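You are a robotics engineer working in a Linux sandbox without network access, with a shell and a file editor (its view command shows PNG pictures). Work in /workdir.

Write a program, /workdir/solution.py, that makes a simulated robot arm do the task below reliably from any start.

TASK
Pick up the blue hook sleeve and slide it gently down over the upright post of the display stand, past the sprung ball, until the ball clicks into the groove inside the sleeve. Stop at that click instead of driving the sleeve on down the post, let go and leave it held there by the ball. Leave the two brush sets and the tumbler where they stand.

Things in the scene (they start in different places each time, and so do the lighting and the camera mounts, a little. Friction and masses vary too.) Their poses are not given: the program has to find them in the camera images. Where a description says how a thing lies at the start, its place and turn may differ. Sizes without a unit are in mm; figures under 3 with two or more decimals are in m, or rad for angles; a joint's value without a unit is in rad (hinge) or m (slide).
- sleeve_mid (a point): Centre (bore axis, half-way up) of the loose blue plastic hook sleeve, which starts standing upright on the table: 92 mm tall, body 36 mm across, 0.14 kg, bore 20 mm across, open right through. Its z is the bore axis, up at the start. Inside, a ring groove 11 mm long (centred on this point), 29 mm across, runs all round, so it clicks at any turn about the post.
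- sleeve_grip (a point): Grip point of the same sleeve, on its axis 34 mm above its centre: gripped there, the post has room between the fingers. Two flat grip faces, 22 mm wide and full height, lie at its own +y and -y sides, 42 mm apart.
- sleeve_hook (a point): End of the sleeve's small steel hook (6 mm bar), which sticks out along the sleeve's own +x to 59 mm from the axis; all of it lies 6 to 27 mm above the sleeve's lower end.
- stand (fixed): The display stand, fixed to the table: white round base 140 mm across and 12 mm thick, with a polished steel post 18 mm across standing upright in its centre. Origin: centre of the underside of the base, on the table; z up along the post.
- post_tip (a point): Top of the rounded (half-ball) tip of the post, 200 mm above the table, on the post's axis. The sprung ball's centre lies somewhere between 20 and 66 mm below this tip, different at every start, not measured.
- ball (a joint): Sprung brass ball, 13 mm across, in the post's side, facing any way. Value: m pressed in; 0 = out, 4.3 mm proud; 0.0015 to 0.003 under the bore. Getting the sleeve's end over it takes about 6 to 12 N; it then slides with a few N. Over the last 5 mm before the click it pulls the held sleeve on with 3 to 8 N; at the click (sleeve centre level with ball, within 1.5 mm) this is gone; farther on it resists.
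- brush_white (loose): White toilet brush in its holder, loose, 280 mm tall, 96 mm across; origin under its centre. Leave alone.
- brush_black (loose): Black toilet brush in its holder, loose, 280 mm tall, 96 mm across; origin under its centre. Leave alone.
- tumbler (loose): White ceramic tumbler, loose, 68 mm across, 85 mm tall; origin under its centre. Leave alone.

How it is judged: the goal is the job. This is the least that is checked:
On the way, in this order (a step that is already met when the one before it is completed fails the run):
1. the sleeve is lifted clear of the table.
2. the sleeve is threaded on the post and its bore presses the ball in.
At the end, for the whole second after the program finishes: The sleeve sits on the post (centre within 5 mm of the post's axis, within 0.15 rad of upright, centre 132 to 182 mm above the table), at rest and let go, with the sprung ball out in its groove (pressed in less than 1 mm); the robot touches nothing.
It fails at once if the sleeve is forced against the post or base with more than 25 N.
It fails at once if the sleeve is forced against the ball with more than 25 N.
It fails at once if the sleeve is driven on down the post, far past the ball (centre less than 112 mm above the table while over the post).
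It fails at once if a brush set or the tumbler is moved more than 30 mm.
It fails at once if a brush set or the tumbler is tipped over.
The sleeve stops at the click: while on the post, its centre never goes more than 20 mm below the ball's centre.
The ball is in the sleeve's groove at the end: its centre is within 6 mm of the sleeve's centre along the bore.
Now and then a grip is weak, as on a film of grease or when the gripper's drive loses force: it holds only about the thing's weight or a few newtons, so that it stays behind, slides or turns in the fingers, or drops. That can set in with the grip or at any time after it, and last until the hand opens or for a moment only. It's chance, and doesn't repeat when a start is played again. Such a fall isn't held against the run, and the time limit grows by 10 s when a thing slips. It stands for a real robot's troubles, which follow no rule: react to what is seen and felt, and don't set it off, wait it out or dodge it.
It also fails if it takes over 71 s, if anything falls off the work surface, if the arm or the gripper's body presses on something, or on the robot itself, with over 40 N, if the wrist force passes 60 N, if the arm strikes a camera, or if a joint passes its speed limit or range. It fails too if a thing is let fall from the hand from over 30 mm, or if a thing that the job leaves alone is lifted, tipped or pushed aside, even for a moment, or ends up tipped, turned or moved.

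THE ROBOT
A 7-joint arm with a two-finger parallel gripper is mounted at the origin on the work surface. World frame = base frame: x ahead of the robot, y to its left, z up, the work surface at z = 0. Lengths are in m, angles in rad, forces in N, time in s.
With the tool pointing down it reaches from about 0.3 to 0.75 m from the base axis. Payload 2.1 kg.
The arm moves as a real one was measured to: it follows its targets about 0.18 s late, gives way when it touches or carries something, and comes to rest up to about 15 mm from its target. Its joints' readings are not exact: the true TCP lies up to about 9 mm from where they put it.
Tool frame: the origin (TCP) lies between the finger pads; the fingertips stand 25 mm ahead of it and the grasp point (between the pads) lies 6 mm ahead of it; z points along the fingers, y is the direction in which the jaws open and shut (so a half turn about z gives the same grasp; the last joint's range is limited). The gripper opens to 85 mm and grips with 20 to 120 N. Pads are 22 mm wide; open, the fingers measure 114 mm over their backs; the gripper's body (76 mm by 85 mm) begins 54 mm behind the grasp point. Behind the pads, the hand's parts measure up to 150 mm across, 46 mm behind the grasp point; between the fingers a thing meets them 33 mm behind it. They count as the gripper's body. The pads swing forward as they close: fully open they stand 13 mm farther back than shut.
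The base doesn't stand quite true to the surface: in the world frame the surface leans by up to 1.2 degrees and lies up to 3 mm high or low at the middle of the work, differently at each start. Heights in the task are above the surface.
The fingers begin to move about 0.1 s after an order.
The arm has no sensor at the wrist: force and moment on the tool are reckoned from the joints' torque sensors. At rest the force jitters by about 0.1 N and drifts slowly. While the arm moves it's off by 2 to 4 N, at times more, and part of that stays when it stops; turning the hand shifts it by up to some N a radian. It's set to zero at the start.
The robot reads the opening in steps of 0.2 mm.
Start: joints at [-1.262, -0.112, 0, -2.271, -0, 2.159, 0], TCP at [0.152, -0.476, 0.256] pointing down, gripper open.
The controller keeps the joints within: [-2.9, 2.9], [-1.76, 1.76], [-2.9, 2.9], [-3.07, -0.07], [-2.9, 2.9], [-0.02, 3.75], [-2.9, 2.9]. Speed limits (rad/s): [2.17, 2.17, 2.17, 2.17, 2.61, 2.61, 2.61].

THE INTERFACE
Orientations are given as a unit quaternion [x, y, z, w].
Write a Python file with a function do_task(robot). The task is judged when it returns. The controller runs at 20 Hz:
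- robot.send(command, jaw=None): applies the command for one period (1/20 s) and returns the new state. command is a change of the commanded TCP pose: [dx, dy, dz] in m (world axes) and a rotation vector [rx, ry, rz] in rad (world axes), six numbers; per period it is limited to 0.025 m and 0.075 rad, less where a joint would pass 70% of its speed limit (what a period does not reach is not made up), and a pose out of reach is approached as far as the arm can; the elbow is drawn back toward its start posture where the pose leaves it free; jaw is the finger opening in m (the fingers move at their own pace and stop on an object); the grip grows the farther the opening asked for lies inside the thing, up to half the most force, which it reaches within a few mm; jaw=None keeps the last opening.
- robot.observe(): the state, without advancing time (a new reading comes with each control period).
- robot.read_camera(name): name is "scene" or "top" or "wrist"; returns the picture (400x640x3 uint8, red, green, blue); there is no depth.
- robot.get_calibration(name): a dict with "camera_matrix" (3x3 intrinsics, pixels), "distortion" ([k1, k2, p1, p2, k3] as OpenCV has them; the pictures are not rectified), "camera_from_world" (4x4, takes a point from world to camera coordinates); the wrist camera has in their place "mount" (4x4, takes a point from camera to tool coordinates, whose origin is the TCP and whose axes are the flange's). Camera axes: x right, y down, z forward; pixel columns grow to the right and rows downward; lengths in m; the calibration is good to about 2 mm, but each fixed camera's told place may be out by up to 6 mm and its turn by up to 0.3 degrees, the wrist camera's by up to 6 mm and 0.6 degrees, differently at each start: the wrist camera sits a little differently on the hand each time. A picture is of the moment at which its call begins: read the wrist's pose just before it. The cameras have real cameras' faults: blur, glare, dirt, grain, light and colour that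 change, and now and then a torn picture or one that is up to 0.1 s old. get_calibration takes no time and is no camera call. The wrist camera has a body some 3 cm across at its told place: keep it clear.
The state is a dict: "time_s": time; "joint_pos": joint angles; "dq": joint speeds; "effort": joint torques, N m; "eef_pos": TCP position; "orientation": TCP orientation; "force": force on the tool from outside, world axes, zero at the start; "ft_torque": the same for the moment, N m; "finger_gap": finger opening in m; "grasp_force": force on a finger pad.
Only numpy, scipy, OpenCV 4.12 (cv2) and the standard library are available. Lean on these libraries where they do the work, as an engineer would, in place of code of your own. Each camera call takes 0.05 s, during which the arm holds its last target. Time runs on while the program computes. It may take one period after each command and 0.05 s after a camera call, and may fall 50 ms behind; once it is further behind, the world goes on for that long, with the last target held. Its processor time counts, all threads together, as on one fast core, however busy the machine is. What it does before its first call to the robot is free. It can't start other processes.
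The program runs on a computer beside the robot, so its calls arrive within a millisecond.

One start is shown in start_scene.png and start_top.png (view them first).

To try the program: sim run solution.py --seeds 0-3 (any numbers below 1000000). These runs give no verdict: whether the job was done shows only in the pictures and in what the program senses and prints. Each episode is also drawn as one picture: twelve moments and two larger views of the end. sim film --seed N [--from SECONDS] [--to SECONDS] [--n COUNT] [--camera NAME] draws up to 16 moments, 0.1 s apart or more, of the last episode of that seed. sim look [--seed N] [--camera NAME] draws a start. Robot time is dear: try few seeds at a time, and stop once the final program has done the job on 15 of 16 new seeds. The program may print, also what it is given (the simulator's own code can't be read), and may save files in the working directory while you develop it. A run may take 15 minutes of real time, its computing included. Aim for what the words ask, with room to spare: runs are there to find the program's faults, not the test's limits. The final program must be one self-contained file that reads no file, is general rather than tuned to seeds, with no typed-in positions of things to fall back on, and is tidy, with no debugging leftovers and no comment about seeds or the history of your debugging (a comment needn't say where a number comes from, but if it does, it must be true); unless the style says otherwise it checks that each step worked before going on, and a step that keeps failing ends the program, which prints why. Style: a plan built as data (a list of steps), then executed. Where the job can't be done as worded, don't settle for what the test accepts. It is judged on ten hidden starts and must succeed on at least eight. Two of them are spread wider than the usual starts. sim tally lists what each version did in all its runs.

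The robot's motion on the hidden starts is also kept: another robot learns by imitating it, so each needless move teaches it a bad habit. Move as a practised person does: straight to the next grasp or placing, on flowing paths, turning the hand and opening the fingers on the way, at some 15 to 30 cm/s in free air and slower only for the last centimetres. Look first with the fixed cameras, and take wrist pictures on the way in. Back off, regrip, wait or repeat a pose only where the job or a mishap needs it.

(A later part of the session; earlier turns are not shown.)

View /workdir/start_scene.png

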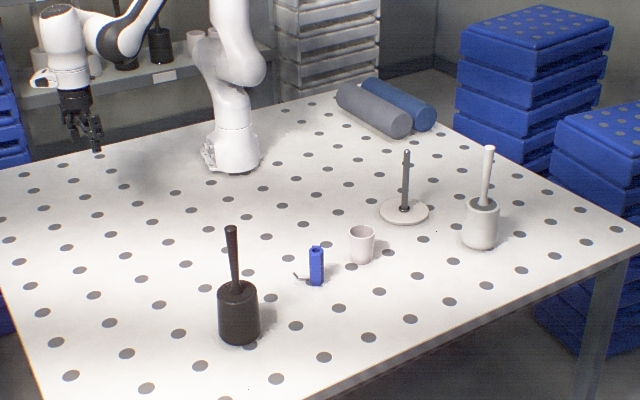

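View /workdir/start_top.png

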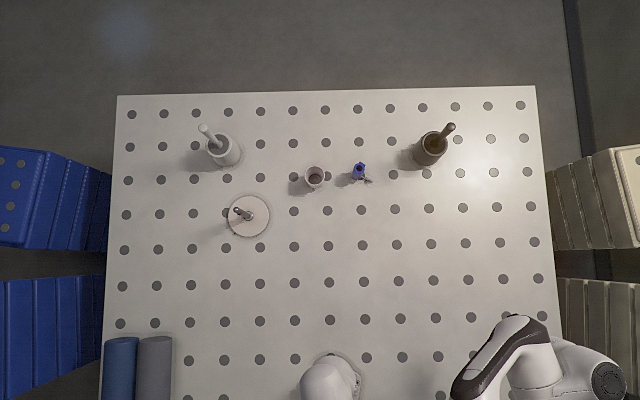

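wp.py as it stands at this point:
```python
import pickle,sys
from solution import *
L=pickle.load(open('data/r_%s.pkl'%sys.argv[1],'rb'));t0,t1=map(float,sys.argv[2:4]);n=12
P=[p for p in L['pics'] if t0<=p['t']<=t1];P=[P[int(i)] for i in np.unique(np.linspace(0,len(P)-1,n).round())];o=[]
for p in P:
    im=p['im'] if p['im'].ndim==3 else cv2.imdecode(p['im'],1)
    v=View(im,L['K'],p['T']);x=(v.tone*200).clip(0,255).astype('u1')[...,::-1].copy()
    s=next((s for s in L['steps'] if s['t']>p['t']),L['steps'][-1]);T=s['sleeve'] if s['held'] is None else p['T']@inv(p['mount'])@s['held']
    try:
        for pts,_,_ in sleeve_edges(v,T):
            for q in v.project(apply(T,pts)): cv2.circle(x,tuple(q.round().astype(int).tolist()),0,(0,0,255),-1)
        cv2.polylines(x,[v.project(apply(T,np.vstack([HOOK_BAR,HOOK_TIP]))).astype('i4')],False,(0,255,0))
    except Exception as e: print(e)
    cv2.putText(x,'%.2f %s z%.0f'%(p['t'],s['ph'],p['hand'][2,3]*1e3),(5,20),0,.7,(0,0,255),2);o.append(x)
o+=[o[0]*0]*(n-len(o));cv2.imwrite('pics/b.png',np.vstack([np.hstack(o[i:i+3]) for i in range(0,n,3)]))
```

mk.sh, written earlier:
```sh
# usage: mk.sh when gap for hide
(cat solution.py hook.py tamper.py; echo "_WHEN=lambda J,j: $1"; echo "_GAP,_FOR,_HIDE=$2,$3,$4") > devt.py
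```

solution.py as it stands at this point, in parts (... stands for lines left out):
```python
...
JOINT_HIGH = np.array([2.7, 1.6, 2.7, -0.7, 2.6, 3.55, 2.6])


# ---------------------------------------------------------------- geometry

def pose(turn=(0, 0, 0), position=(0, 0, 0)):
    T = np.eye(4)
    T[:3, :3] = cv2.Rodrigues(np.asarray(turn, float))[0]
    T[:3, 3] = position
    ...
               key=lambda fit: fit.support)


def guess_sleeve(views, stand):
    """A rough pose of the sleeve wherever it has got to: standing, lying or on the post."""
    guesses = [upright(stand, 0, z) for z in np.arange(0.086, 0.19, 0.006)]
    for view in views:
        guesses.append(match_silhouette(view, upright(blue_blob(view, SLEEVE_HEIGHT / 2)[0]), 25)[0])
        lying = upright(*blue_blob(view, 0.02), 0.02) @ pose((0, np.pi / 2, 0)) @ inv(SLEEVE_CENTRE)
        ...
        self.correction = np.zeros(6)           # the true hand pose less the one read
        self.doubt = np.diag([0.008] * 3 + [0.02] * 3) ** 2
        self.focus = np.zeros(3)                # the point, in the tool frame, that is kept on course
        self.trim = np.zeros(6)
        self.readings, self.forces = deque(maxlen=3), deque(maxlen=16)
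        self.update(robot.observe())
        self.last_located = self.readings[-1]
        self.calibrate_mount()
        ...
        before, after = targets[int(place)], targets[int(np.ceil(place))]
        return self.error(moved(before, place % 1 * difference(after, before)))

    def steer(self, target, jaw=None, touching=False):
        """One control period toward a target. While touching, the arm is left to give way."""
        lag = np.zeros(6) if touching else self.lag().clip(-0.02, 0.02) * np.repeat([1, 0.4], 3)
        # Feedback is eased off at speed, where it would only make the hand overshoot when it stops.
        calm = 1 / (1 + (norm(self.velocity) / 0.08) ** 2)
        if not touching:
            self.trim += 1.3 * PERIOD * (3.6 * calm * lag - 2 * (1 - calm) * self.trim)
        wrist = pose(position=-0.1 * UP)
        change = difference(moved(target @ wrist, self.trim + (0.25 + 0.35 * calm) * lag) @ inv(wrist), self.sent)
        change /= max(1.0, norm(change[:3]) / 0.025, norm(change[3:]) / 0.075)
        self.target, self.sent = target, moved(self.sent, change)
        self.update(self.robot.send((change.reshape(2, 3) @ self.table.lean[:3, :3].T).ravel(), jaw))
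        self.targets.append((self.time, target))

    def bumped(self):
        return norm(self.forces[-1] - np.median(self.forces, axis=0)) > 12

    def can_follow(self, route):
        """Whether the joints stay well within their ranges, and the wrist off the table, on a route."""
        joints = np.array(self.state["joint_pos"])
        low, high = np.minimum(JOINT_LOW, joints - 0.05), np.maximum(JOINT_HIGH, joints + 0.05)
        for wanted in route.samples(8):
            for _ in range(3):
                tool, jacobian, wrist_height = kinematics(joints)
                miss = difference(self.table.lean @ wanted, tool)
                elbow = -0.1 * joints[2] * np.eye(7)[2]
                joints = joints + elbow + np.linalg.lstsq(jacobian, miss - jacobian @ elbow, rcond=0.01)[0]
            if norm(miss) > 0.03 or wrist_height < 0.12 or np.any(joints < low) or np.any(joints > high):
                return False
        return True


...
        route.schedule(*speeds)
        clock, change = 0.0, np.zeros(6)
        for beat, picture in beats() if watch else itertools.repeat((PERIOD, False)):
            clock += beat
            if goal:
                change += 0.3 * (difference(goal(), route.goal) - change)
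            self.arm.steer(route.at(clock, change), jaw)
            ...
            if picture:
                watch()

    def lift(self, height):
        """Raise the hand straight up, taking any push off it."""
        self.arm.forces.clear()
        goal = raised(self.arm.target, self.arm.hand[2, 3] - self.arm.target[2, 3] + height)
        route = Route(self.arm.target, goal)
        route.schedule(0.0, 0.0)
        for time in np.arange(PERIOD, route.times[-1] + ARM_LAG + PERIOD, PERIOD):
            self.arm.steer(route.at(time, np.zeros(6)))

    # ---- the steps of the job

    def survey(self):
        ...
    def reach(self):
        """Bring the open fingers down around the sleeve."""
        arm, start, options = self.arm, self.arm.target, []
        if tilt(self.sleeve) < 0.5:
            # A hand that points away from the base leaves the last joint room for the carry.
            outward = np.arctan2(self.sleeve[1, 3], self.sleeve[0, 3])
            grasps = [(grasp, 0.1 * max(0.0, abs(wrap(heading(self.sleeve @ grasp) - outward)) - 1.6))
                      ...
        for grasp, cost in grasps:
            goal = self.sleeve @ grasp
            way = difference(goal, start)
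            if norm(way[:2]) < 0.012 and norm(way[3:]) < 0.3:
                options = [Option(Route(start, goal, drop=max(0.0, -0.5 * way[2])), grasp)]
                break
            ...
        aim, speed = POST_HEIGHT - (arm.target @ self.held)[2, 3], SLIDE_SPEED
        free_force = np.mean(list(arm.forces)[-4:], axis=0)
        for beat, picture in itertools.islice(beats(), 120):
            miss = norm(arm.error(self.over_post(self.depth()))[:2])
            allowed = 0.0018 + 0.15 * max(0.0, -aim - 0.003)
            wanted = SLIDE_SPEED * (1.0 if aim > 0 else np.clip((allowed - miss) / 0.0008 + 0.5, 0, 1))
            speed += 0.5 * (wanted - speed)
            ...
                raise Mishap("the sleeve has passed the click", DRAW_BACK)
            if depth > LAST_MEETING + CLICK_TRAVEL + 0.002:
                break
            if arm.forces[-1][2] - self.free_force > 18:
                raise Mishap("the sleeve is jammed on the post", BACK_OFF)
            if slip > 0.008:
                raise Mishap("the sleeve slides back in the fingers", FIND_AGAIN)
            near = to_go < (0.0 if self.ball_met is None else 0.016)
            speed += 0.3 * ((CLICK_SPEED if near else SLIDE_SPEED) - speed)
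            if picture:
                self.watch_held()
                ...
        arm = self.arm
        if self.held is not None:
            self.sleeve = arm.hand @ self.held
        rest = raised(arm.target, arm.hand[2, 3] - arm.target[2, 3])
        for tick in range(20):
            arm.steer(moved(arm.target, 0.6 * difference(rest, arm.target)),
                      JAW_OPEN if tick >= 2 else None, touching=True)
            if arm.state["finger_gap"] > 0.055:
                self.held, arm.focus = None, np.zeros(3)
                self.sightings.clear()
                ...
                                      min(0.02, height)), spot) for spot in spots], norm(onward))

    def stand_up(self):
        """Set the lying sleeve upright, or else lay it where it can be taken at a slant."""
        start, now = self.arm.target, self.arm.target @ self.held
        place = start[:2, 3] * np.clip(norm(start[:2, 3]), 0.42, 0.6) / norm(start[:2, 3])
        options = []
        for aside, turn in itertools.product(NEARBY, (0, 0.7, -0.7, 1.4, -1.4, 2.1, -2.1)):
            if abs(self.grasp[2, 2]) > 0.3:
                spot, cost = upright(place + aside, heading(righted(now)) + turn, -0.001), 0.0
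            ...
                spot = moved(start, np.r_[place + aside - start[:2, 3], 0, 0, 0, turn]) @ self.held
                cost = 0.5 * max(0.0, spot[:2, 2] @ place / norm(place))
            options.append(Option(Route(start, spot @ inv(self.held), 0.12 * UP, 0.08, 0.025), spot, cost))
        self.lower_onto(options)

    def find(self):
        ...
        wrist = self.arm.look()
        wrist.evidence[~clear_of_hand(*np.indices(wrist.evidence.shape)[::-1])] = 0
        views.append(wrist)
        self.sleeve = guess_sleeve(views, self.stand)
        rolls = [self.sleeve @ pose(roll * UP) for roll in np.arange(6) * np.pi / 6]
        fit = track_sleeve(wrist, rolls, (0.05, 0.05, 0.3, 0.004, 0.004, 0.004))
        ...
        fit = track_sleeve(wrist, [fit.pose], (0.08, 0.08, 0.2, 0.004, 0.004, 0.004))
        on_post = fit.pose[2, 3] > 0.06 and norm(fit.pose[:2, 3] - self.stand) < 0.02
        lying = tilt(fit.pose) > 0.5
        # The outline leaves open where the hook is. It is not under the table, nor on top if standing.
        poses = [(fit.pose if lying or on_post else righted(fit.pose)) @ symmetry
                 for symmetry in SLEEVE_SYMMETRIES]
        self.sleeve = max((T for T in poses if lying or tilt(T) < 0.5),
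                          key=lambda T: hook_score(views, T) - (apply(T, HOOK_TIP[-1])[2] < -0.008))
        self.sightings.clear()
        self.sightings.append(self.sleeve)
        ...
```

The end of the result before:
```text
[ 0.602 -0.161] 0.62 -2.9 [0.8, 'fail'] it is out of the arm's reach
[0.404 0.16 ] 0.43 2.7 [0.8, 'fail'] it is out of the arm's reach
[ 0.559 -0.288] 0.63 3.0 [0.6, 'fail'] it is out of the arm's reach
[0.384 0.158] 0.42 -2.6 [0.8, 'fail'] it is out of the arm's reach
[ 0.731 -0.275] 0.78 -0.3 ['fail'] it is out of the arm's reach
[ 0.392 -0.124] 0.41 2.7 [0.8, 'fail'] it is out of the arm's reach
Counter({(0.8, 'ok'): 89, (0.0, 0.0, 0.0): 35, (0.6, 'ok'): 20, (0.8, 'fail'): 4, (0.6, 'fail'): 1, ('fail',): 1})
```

```bash
cd /workdir; python - <<'E'
s=open('solution.py').read()
def rep(a,b):
    global s
    assert s.count(a)==1,(a,s.count(a)); s=s.replace(a,b)
def cut(a,b,new):
    global s
    i=s.index(a);j=s.index(b,i);s=s[:i]+new+s[j:]
rep("if norm(way[:2]) < 0.012 and norm(way[3:]) < 0.3:","if standing and norm(way[:2]) < 0.012 and norm(way[3:]) < 0.3:")
rep("        if tilt(self.sleeve) < 0.5:\n            # A hand","        standing = tilt(self.sleeve) < 0.5\n        if standing:\n            # A hand")
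cut("        for aside, turn in itertools.product(NEARBY","        self.lower_onto(options)",'''        for aside, turn in itertools.product(NEARBY, np.arange(-2.8, 2.9, 0.7)):
            laid = moved(start, np.r_[place + aside - start[:2, 3], 0, 0, 0, turn]) @ self.held
            spots = [(laid, 1 + 0.5 * abs(laid[:2, 2] @ place) / norm(place))]
            if abs(self.grasp[2, 2]) > 0.3:
                spots.append((upright(place + aside, heading(righted(now)) + turn, -0.001), 0.0))
            options += [Option(Route(start, spot @ inv(self.held), 0.12 * UP, 0.08, 0.025), spot, cost)
                        for spot, cost in spots]
''')
rep("or else lay it where it can be taken at a slant.","or else lay it crosswise, where it can be taken at a slant.")
open('solution.py','w').write(s)
E
OMP_NUM_THREADS=1 python t19.py | tail -n +6 | tail -30
sh mk.sh "J.get('ph')=='carry' and j.depth()<.04" 0.05 0.4 True; sim run devt.py --seeds 21-22,24
```

```text
[ 0.602 -0.161] 0.62 -2.9 [0.8, 'fail'] it is out of the arm's reach
[ 0.559 -0.288] 0.63 3.0 [0.6, 'fail'] it is out of the arm's reach
[ 0.731 -0.275] 0.78 -0.3 ['fail'] it is out of the arm's reach
Counter({(0.8, 'ok'): 89, (0.0, 0.8, 'ok'): 28, (0.6, 'ok'): 20, (0.0, 0.6, 'ok'): 4, (0.8, 0.8, 'ok'): 3, (0.0, 0.0, 0.0): 2, (0.8, 'fail'): 1, (0.6, 'fail'): 1, (0.0, 0.0, 0.8, 'ok'): 1, ('fail',): 1})
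seed 21: ran (36.86 s, 0.61 s of it while the program computed)
  peaks (forces smoothed over 0.04 s; joint_speed as a share of its limit): {'wrist_N': 19.49, 'joint_speed': 0.61}
  printed:
    carry to the post: the sleeve is slipping
    set the sleeve down: the sleeve has left the fingers
    stand the sleeve up: the sleeve has met the table
    find the sleeve: the sleeve is not in plain view
    reach for the sleeve: the hand does not reach the grasp
    reach for the sleeve: the hand does not reach the grasp
    reach for the sleeve: the hand does not reach the grasp
    reach for the sleeve: the hand does not reach the grasp
    giving up at the step 'reach for the sleeve'
    r_219561896 reach@0.65 grip@4.1 carry@4.45 set_down@6.3 let_go@6.5 find@6.95 reach@8.23 grip@11.38 stand_up@11.78 let_go@14.08 find@14.48 look_closer@14.88 find@16.48 reach@16.94 get_clear@21.64 find@22.74 reach@23.19 get_clear@26.29 find@27.39 reach@27.85 get_clear@30.95 find@32.05 reach@32.51 ball None
seed 22: ran (48.45 s, 0.7 s of it while the program computed)
  peaks (forces smoothed over 0.04 s; joint_speed as a share of its limit): {'wrist_N': 9.02, 'joint_speed': 0.61}
  printed:
    carry to the post: the sleeve is slipping
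    set the sleeve down: the sleeve has left the fingers
    find the sleeve: the sleeve is not in plain view
    reach for the sleeve: the hand does not reach the grasp
    reach for the sleeve: the hand does not reach the grasp
    reach for the sleeve: the hand does not reach the grasp
    reach for the sleeve: the hand does not reach the grasp
    giving up at the step 'reach for the sleeve'
    r_219601350 reach@0.59 grip@5.14 carry@5.49 set_down@7.29 let_go@7.39 find@7.84 reach@9.37 grip@12.27 stand_up@12.67 let_go@15.22 get_clear@15.62 find@16.72 reach@17.12 grip@21.82 stand_up@22.27 let_go@25.07 get_clear@25.48 find@26.57 look_closer@26.98 find@28.43 reach@28.9 get_clear@33.6 find@34.7 reach@35.1 get_clear@38.1 find@39.2 reach@39.6 get_clear@42.65 find@43.75 reach@44.15 ball None
seed 24: ran (52.38 s, 0.47 s of it while the program computed)
  peaks (forces smoothed over 0.04 s; joint_speed as a share of its limit): {'wrist_N': 27.7, 'joint_speed': 0.61}
  printed:
    carry to the post: the sleeve is slipping
    set the sleeve down: the sleeve has left the fingers
    find the sleeve: the sleeve is not in plain view
    reach for the sleeve: the hand does not reach the grasp
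    slide to the click: the sleeve is jammed on the post
    slide to the click: the sleeve is jammed on the post
    slide to the click: the sleeve is jammed on the post
    slide to the click: the sleeve is jammed on the post
    giving up at the step 'slide to the click'
    r_219614559 reach@0.49 grip@4.94 carry@5.29 set_down@7.09 let_go@7.19 find@7.64 reach@8.88 grip@12.78 stand_up@13.22 let_go@15.92 get_clear@16.27 find@17.37 look_closer@17.77 find@19.17 reach@19.62 get_clear@23.12 find@24.22 reach@24.69 grip@27.39 carry@27.74 thread@30.64 slide@31.84 back_off@33.44 carry@34.69 thread@34.94 slide@36.34 back_off@38.99 carry@40.44 thread@40.69 slide@42.39 back_off@45.24 carry@46.74 thread@46.99 slide@48.39 ball 0.06332859328422899
seed 21 drawn, picture: /workdir/pics/film_43_21.png
seed 22 drawn, picture: /workdir/pics/film_43_22.png
seed 24 drawn, picture: /workdir/pics/film_43_24.png
3 run
```

```bash
cd /workdir; python an.py 219561896 219601350 219614559;python wp.py 219561896 10 24; mv pics/b.png pics/c.png; python wp.py 219614559 12 34
```

View /workdir/pics/a.png

View /workdir/pics/c.png

View /workdir/pics/b.png

```text
data/r_219561896.pkl held [ 0.0013 -0.      0.0864] [0.0549 0.0003 0.0521] stand moved [0. 0.]
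data/r_219601350.pkl held [ 0.0002 -0.0005  0.0862] [-0.0467 -0.      0.0587] stand moved [0. 0.]
data/r_219614559.pkl held [-0.0002 -0.0007  0.0848] [0.0044 0.0002 0.0855] stand moved [-2.3  1.5]
```

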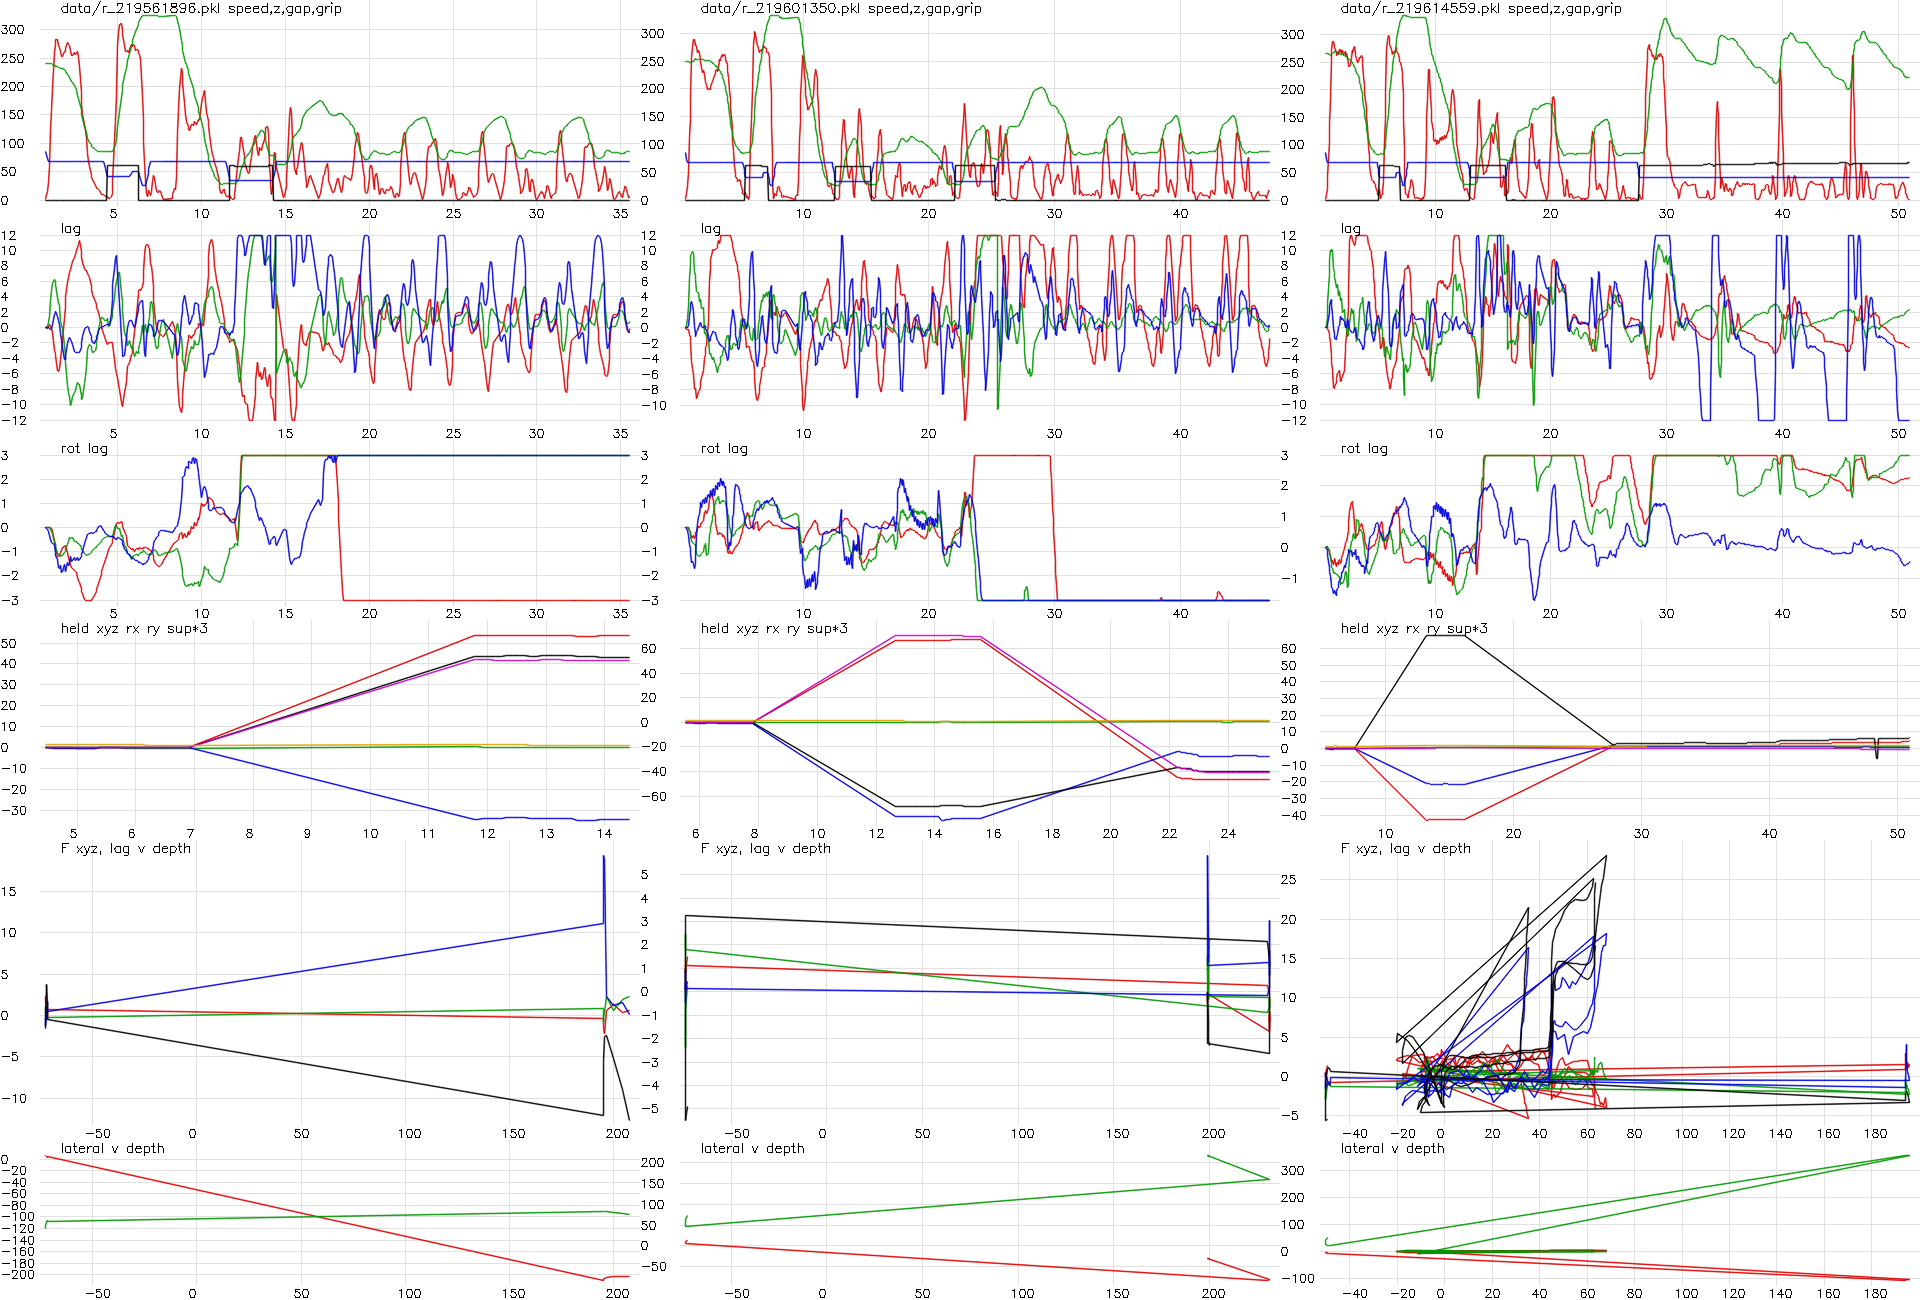

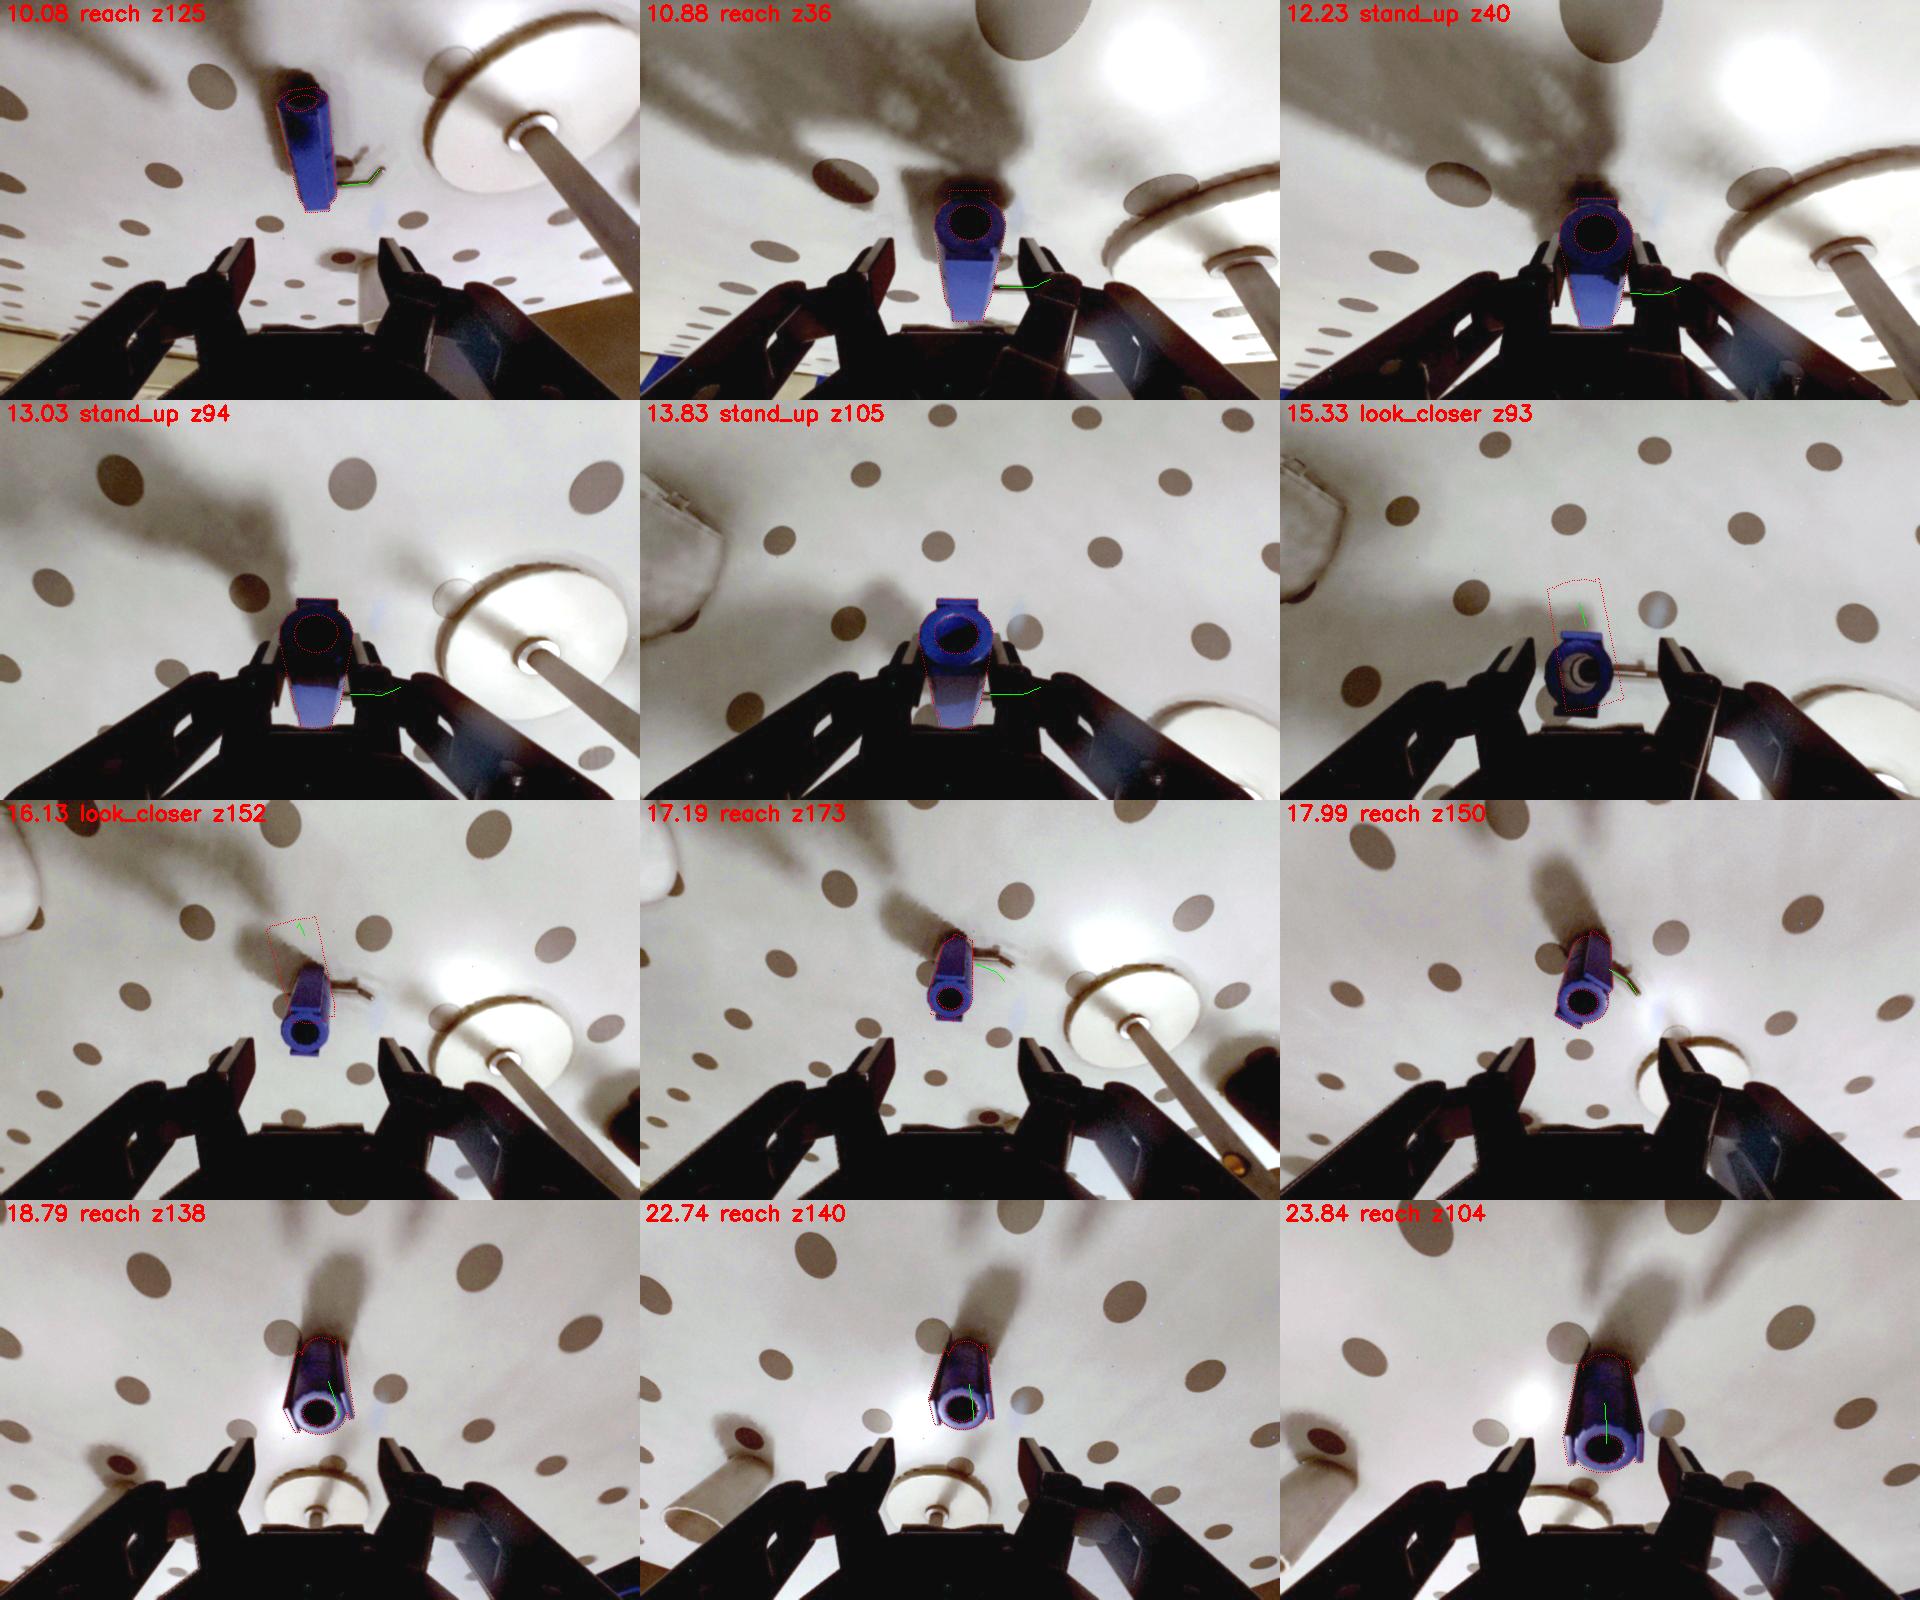

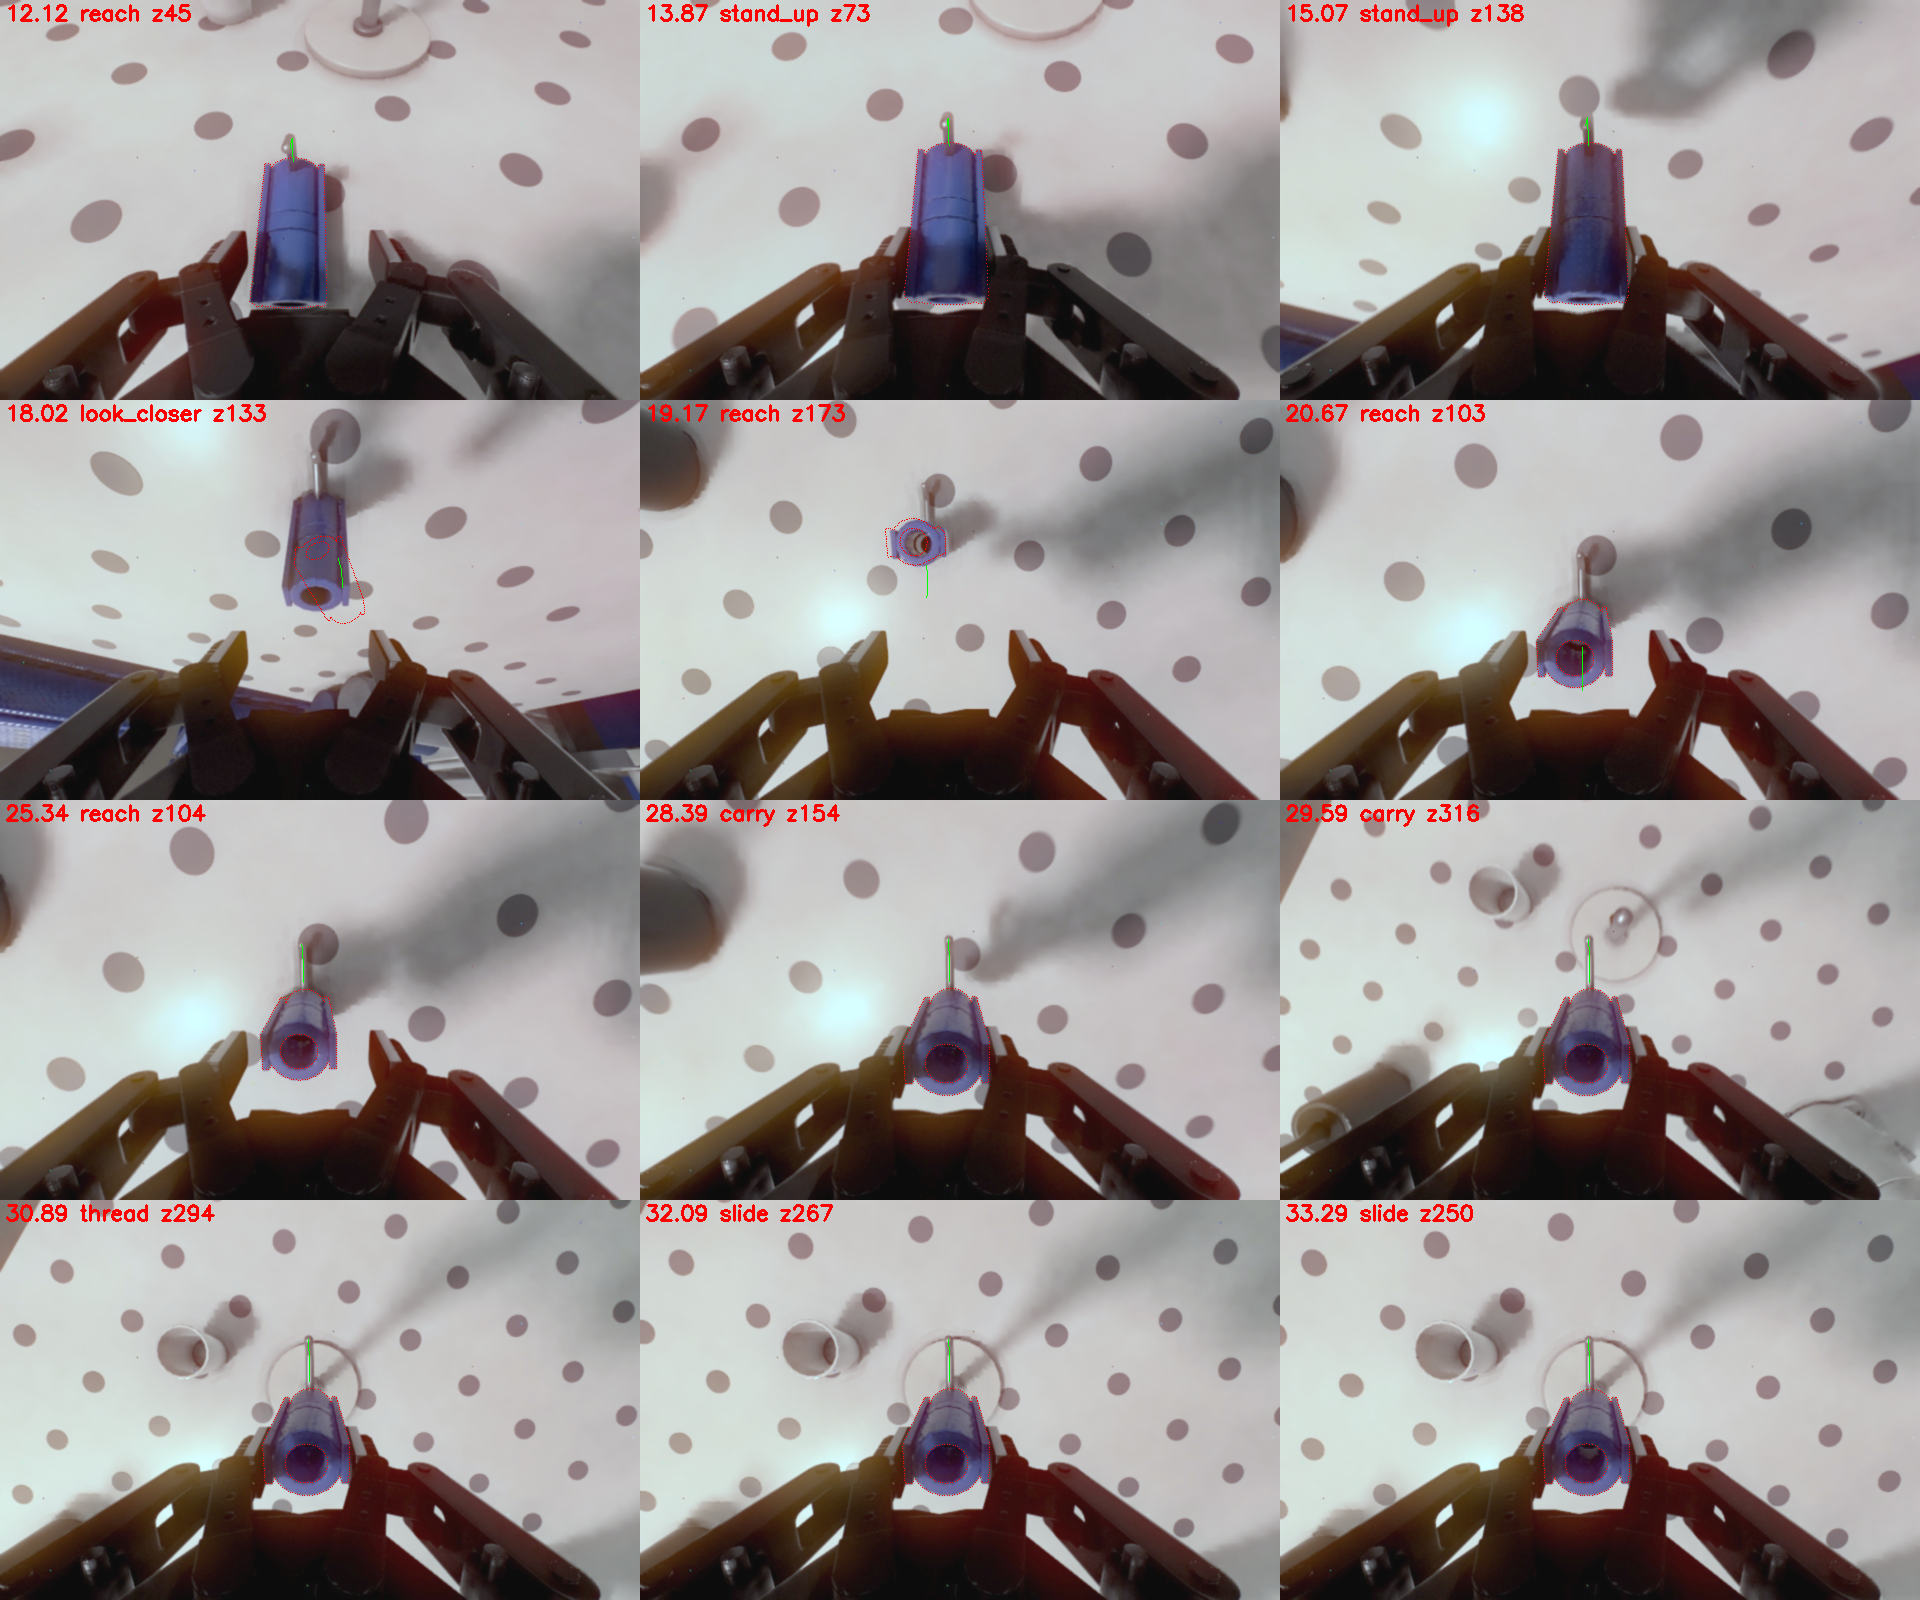

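```bash
cd /workdir; python - <<'E'
s=open('solution.py').read()
def rep(a,b):
    global s
    assert s.count(a)==1,(a,s.count(a)); s=s.replace(a,b)
def cut(a,b,new):
    global s
    i=s.index(a);j=s.index(b,i);s=s[:i]+new+s[j:]
rep("\n\n\n# ---------------------------------------------------------------- geometry","""
JOINT_STEPS = 0.58 * PERIOD * np.repeat([2.17, 2.61], (4, 3))     # kept below where commands get cut
FRICTION_PLAY = np.repeat([0.018, 0.045], 3)                      # most that friction and sag explain


# ---------------------------------------------------------------- geometry""")
cut("    def steer(self","    def bumped",'''    def steer(self, target, jaw=None, touching=False):
        """One control period toward a target. While touching, the arm is left to give way."""
        feedback = self.trim if touching else self.feedback()
        wrist = pose(position=-0.1 * UP)
        change = difference(moved(target @ wrist, feedback) @ inv(wrist), self.sent)
        command = (change.reshape(2, 3) @ self.table.lean[:3, :3].T).ravel()
        joint_steps = np.linalg.lstsq(kinematics(self.state["joint_pos"])[1], command, rcond=0.01)[0]
        self.pace = 1 / max(1.0, norm(change[:3]) / 0.025, norm(change[3:]) / 0.075,
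                            np.abs(joint_steps / JOINT_STEPS).max())
        self.target, self.sent = target, moved(self.sent, self.pace * change)
        self.update(self.robot.send(self.pace * command, jaw))
        self.targets.append((self.time, target))

    def feedback(self):
        """What to add to the target. It eases off at speed, where it would only cause overshoot."""
        lag = self.lag().clip(-2 * FRICTION_PLAY, 2 * FRICTION_PLAY) * np.repeat([1, 0.4], 3)
        calm = 1 / (1 + (norm(self.velocity) / 0.08) ** 2)
        self.trim += 1.3 * PERIOD * (3.6 * calm * lag - 2 * (1 - calm) * self.trim)
        # A trim beyond the friction's play stands for motion that the controller cut off for good.
        cut_off = self.trim - self.trim.clip(-FRICTION_PLAY, FRICTION_PLAY)
        self.trim, self.sent = self.trim - cut_off, moved(self.sent, -cut_off)
        return self.trim + (0.25 + 0.35 * calm) * lag

    def relax(self):
        """Take any push off the hand by bringing the target to the height that it has."""
        rest = raised(self.target, self.hand[2, 3] - self.target[2, 3])
        self.steer(rest, touching=True)
        self.targets = deque([(self.time, rest)], maxlen=self.targets.maxlen)

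''')
rep("        self.trim = np.zeros(6)\n","        self.trim = np.zeros(6)\n        self.pace = 1.0                         # the share of the last step that could be commanded\n")
rep("            clock += beat\n","            clock += beat * self.arm.pace\n")
cut("    def lift(self","    # ---- the steps of the job",'''    def lift(self, height):
        """Raise the hand straight up."""
        arm = self.arm
        arm.relax()
        route = Route(arm.target, raised(arm.target, height))
        route.schedule(0.0, 0.0)
        for time in np.arange(PERIOD, route.times[-1] + ARM_LAG + PERIOD, PERIOD):
            arm.steer(route.at(time, np.zeros(6)))

''')
rep("""        rest = raised(arm.target, arm.hand[2, 3] - arm.target[2, 3])
        for tick in range(20):
            arm.steer(moved(arm.target, 0.6 * difference(rest, arm.target)),
                      JAW_OPEN if tick >= 2 else None, touching=True)
""","""        arm.relax()
        for tick in range(20):
            arm.steer(arm.target, JAW_OPEN if tick else None, touching=True)
""")
rep("""            miss = norm(arm.error(self.over_post(self.depth()))[:2])
""","""            error = arm.error(self.over_post(self.depth()))
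            miss = max(norm(error[:2]), 0.05 * norm(error[3:5]))
""")
rep("""            if arm.forces[-1][2] - self.free_force > 18:
""","""            push = arm.forces[-1][2] - self.free_force
            if push > 17:
""")
rep("(CLICK_SPEED if near else SLIDE_SPEED) - speed)","(CLICK_SPEED if near or push > 9 else SLIDE_SPEED) - speed)")
rep("def guess_sleeve(views, stand):","def guess_sleeve(views, stand, expected):")
rep('''has got to: standing, lying or on the post."""
    guesses = [upright(stand, 0, z) for z in np.arange(0.086, 0.19, 0.006)]
''','''has got to: as expected, standing, lying or on the post."""
    guesses = [expected, upright(expected[:2, 3], heading(expected))]
    guesses += [upright(stand, 0, z) for z in np.arange(0.086, 0.19, 0.006)]
''')
rep("guess_sleeve(views, self.stand)","guess_sleeve(views, self.stand, self.sleeve)")
rep("""        # The outline leaves open where the hook is. It is not under the table, nor on top if standing.
        poses = [(fit.pose if lying or on_post else righted(fit.pose)) @ symmetry
                 for symmetry in SLEEVE_SYMMETRIES]
        self.sleeve = max((T for T in poses if lying or tilt(T) < 0.5),
""","""        if not (lying or on_post):
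            fit = fit_outline([wrist], sleeve_edges, match_silhouette(wrist, upright(
                fit.pose[:2, 3], heading(fit.pose)), 10)[0], (0, 0, 0.2, 0.004, 0.004, 0.002), (3, 2, 2))
        # The outline leaves open where the hook is. It is not under the table, nor on top if standing.
        poses = [fit.pose @ symmetry for symmetry in SLEEVE_SYMMETRIES]
        self.sleeve = max((T for T in poses if lying or tilt(T) < 0.5),
""")
rep("""            fit = fit_outline([wrist], sleeve_edges, match_silhouette(wrist, upright(
                fit.pose[:2, 3], heading(fit.pose)), 10)[0], (0, 0, 0.2, 0.004, 0.004, 0.002), (3, 2, 2))
""","""            standing = match_silhouette(wrist, upright(fit.pose[:2, 3], heading(fit.pose)), 10)[0]
            fit = track_sleeve(wrist, [standing], (0, 0, 0.2, 0.004, 0.004, 0.001))
""")
open('solution.py','w').write(s)
E
sh mk.sh "J.get('ph')=='carry' and j.depth()<.04" 0.05 0.4 True; sim run devt.py --seeds 21-22,24; python an.py 3
```

View /workdir/pics/a.png

```text
seed 21: ran (25.8 s, 0.35 s of it while the program computed)
  peaks (forces smoothed over 0.04 s; joint_speed as a share of its limit): {'wrist_N': 6.12, 'joint_speed': 0.57}
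  printed:
    carry to the post: the sleeve is slipping
    set the sleeve down: the sleeve has left the fingers
    find the sleeve: the sleeve is not in plain view
    find the sleeve: the sleeve is not in plain view
    find the sleeve: the sleeve is not in plain view
    find the sleeve: the sleeve is not in plain view
    giving up at the step 'find the sleeve'
    r_219954115 reach@0.51 grip@3.76 carry@4.11 set_down@5.96 let_go@6.16 find@6.61 look_closer@7.76 find@9.61 reach@10.01 grip@12.31 stand_up@12.73 let_go@16.93 get_clear@17.23 find@18.38 look_closer@18.83 find@22.53 look_closer@22.93 find@24.03 ball None
seed 22: ran (47.46 s, 0.71 s of it while the program computed)
  peaks (forces smoothed over 0.04 s; joint_speed as a share of its limit): {'wrist_N': 11.39, 'joint_speed': 0.58}
  printed:
    carry to the post: the sleeve is slipping
    set the sleeve down: the sleeve has left the fingers
    done: the sleeve rests on the ball, its centre 133 mm up
    r_220082194 reach@0.53 grip@5.12 carry@5.47 set_down@7.28 let_go@7.38 find@7.83 reach@9.18 grip@12.12 stand_up@12.53 let_go@14.97 get_clear@15.38 find@16.52 reach@17.1 grip@18.35 stand_up@18.75 let_go@20.65 get_clear@21.05 find@22.2 reach@22.69 grip@27.34 stand_up@27.74 let_go@31.44 get_clear@31.84 find@32.99 reach@33.45 grip@36.3 carry@36.65 thread@39.15 slide@40.45 let_go@44.45 withdraw@44.8 ball 0.06314380654228427
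seed 24: ran (35.11 s, 0.21 s of it while the program computed)
  peaks (forces smoothed over 0.04 s; joint_speed as a share of its limit): {'wrist_N': 8.96, 'joint_speed': 0.55}
  printed:
    carry to the post: the sleeve is slipping
    set the sleeve down: the sleeve has left the fingers
    find the sleeve: the sleeve is not in plain view
    find the sleeve: the sleeve is not in plain view
    done: the sleeve rests on the ball, its centre 149 mm up
    r_219996795 reach@0.56 grip@5.01 carry@5.36 set_down@7.16 let_go@7.26 find@7.71 look_closer@8.86 find@10.91 reach@11.36 grip@14.66 stand_up@15.06 let_go@18.06 get_clear@18.46 find@19.61 look_closer@20.01 find@21.41 reach@21.81 grip@24.61 carry@24.96 thread@27.96 slide@28.81 let_go@32.31 withdraw@32.66 ball 0.04545247569623878
seed 21 drawn, picture: /workdir/pics/film_46_21.png
seed 22 drawn, picture: /workdir/pics/film_46_22.png
seed 24 drawn, picture: /workdir/pics/film_46_24.png
3 run
data/r_219954115.pkl held [-0.0002 -0.0005  0.0862] [-0.0464 -0.0022  0.0608] stand moved [0. 0.]
data/r_219996795.pkl held [-0.0006 -0.0007  0.0852] [ 0.0005 -0.0006  0.0877] stand moved [-0.1  0.6]
data/r_220082194.pkl held [ 0.0006 -0.002   0.0861] [0.0007 0.0004 0.0881] stand moved [-2.7  2.1]
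```

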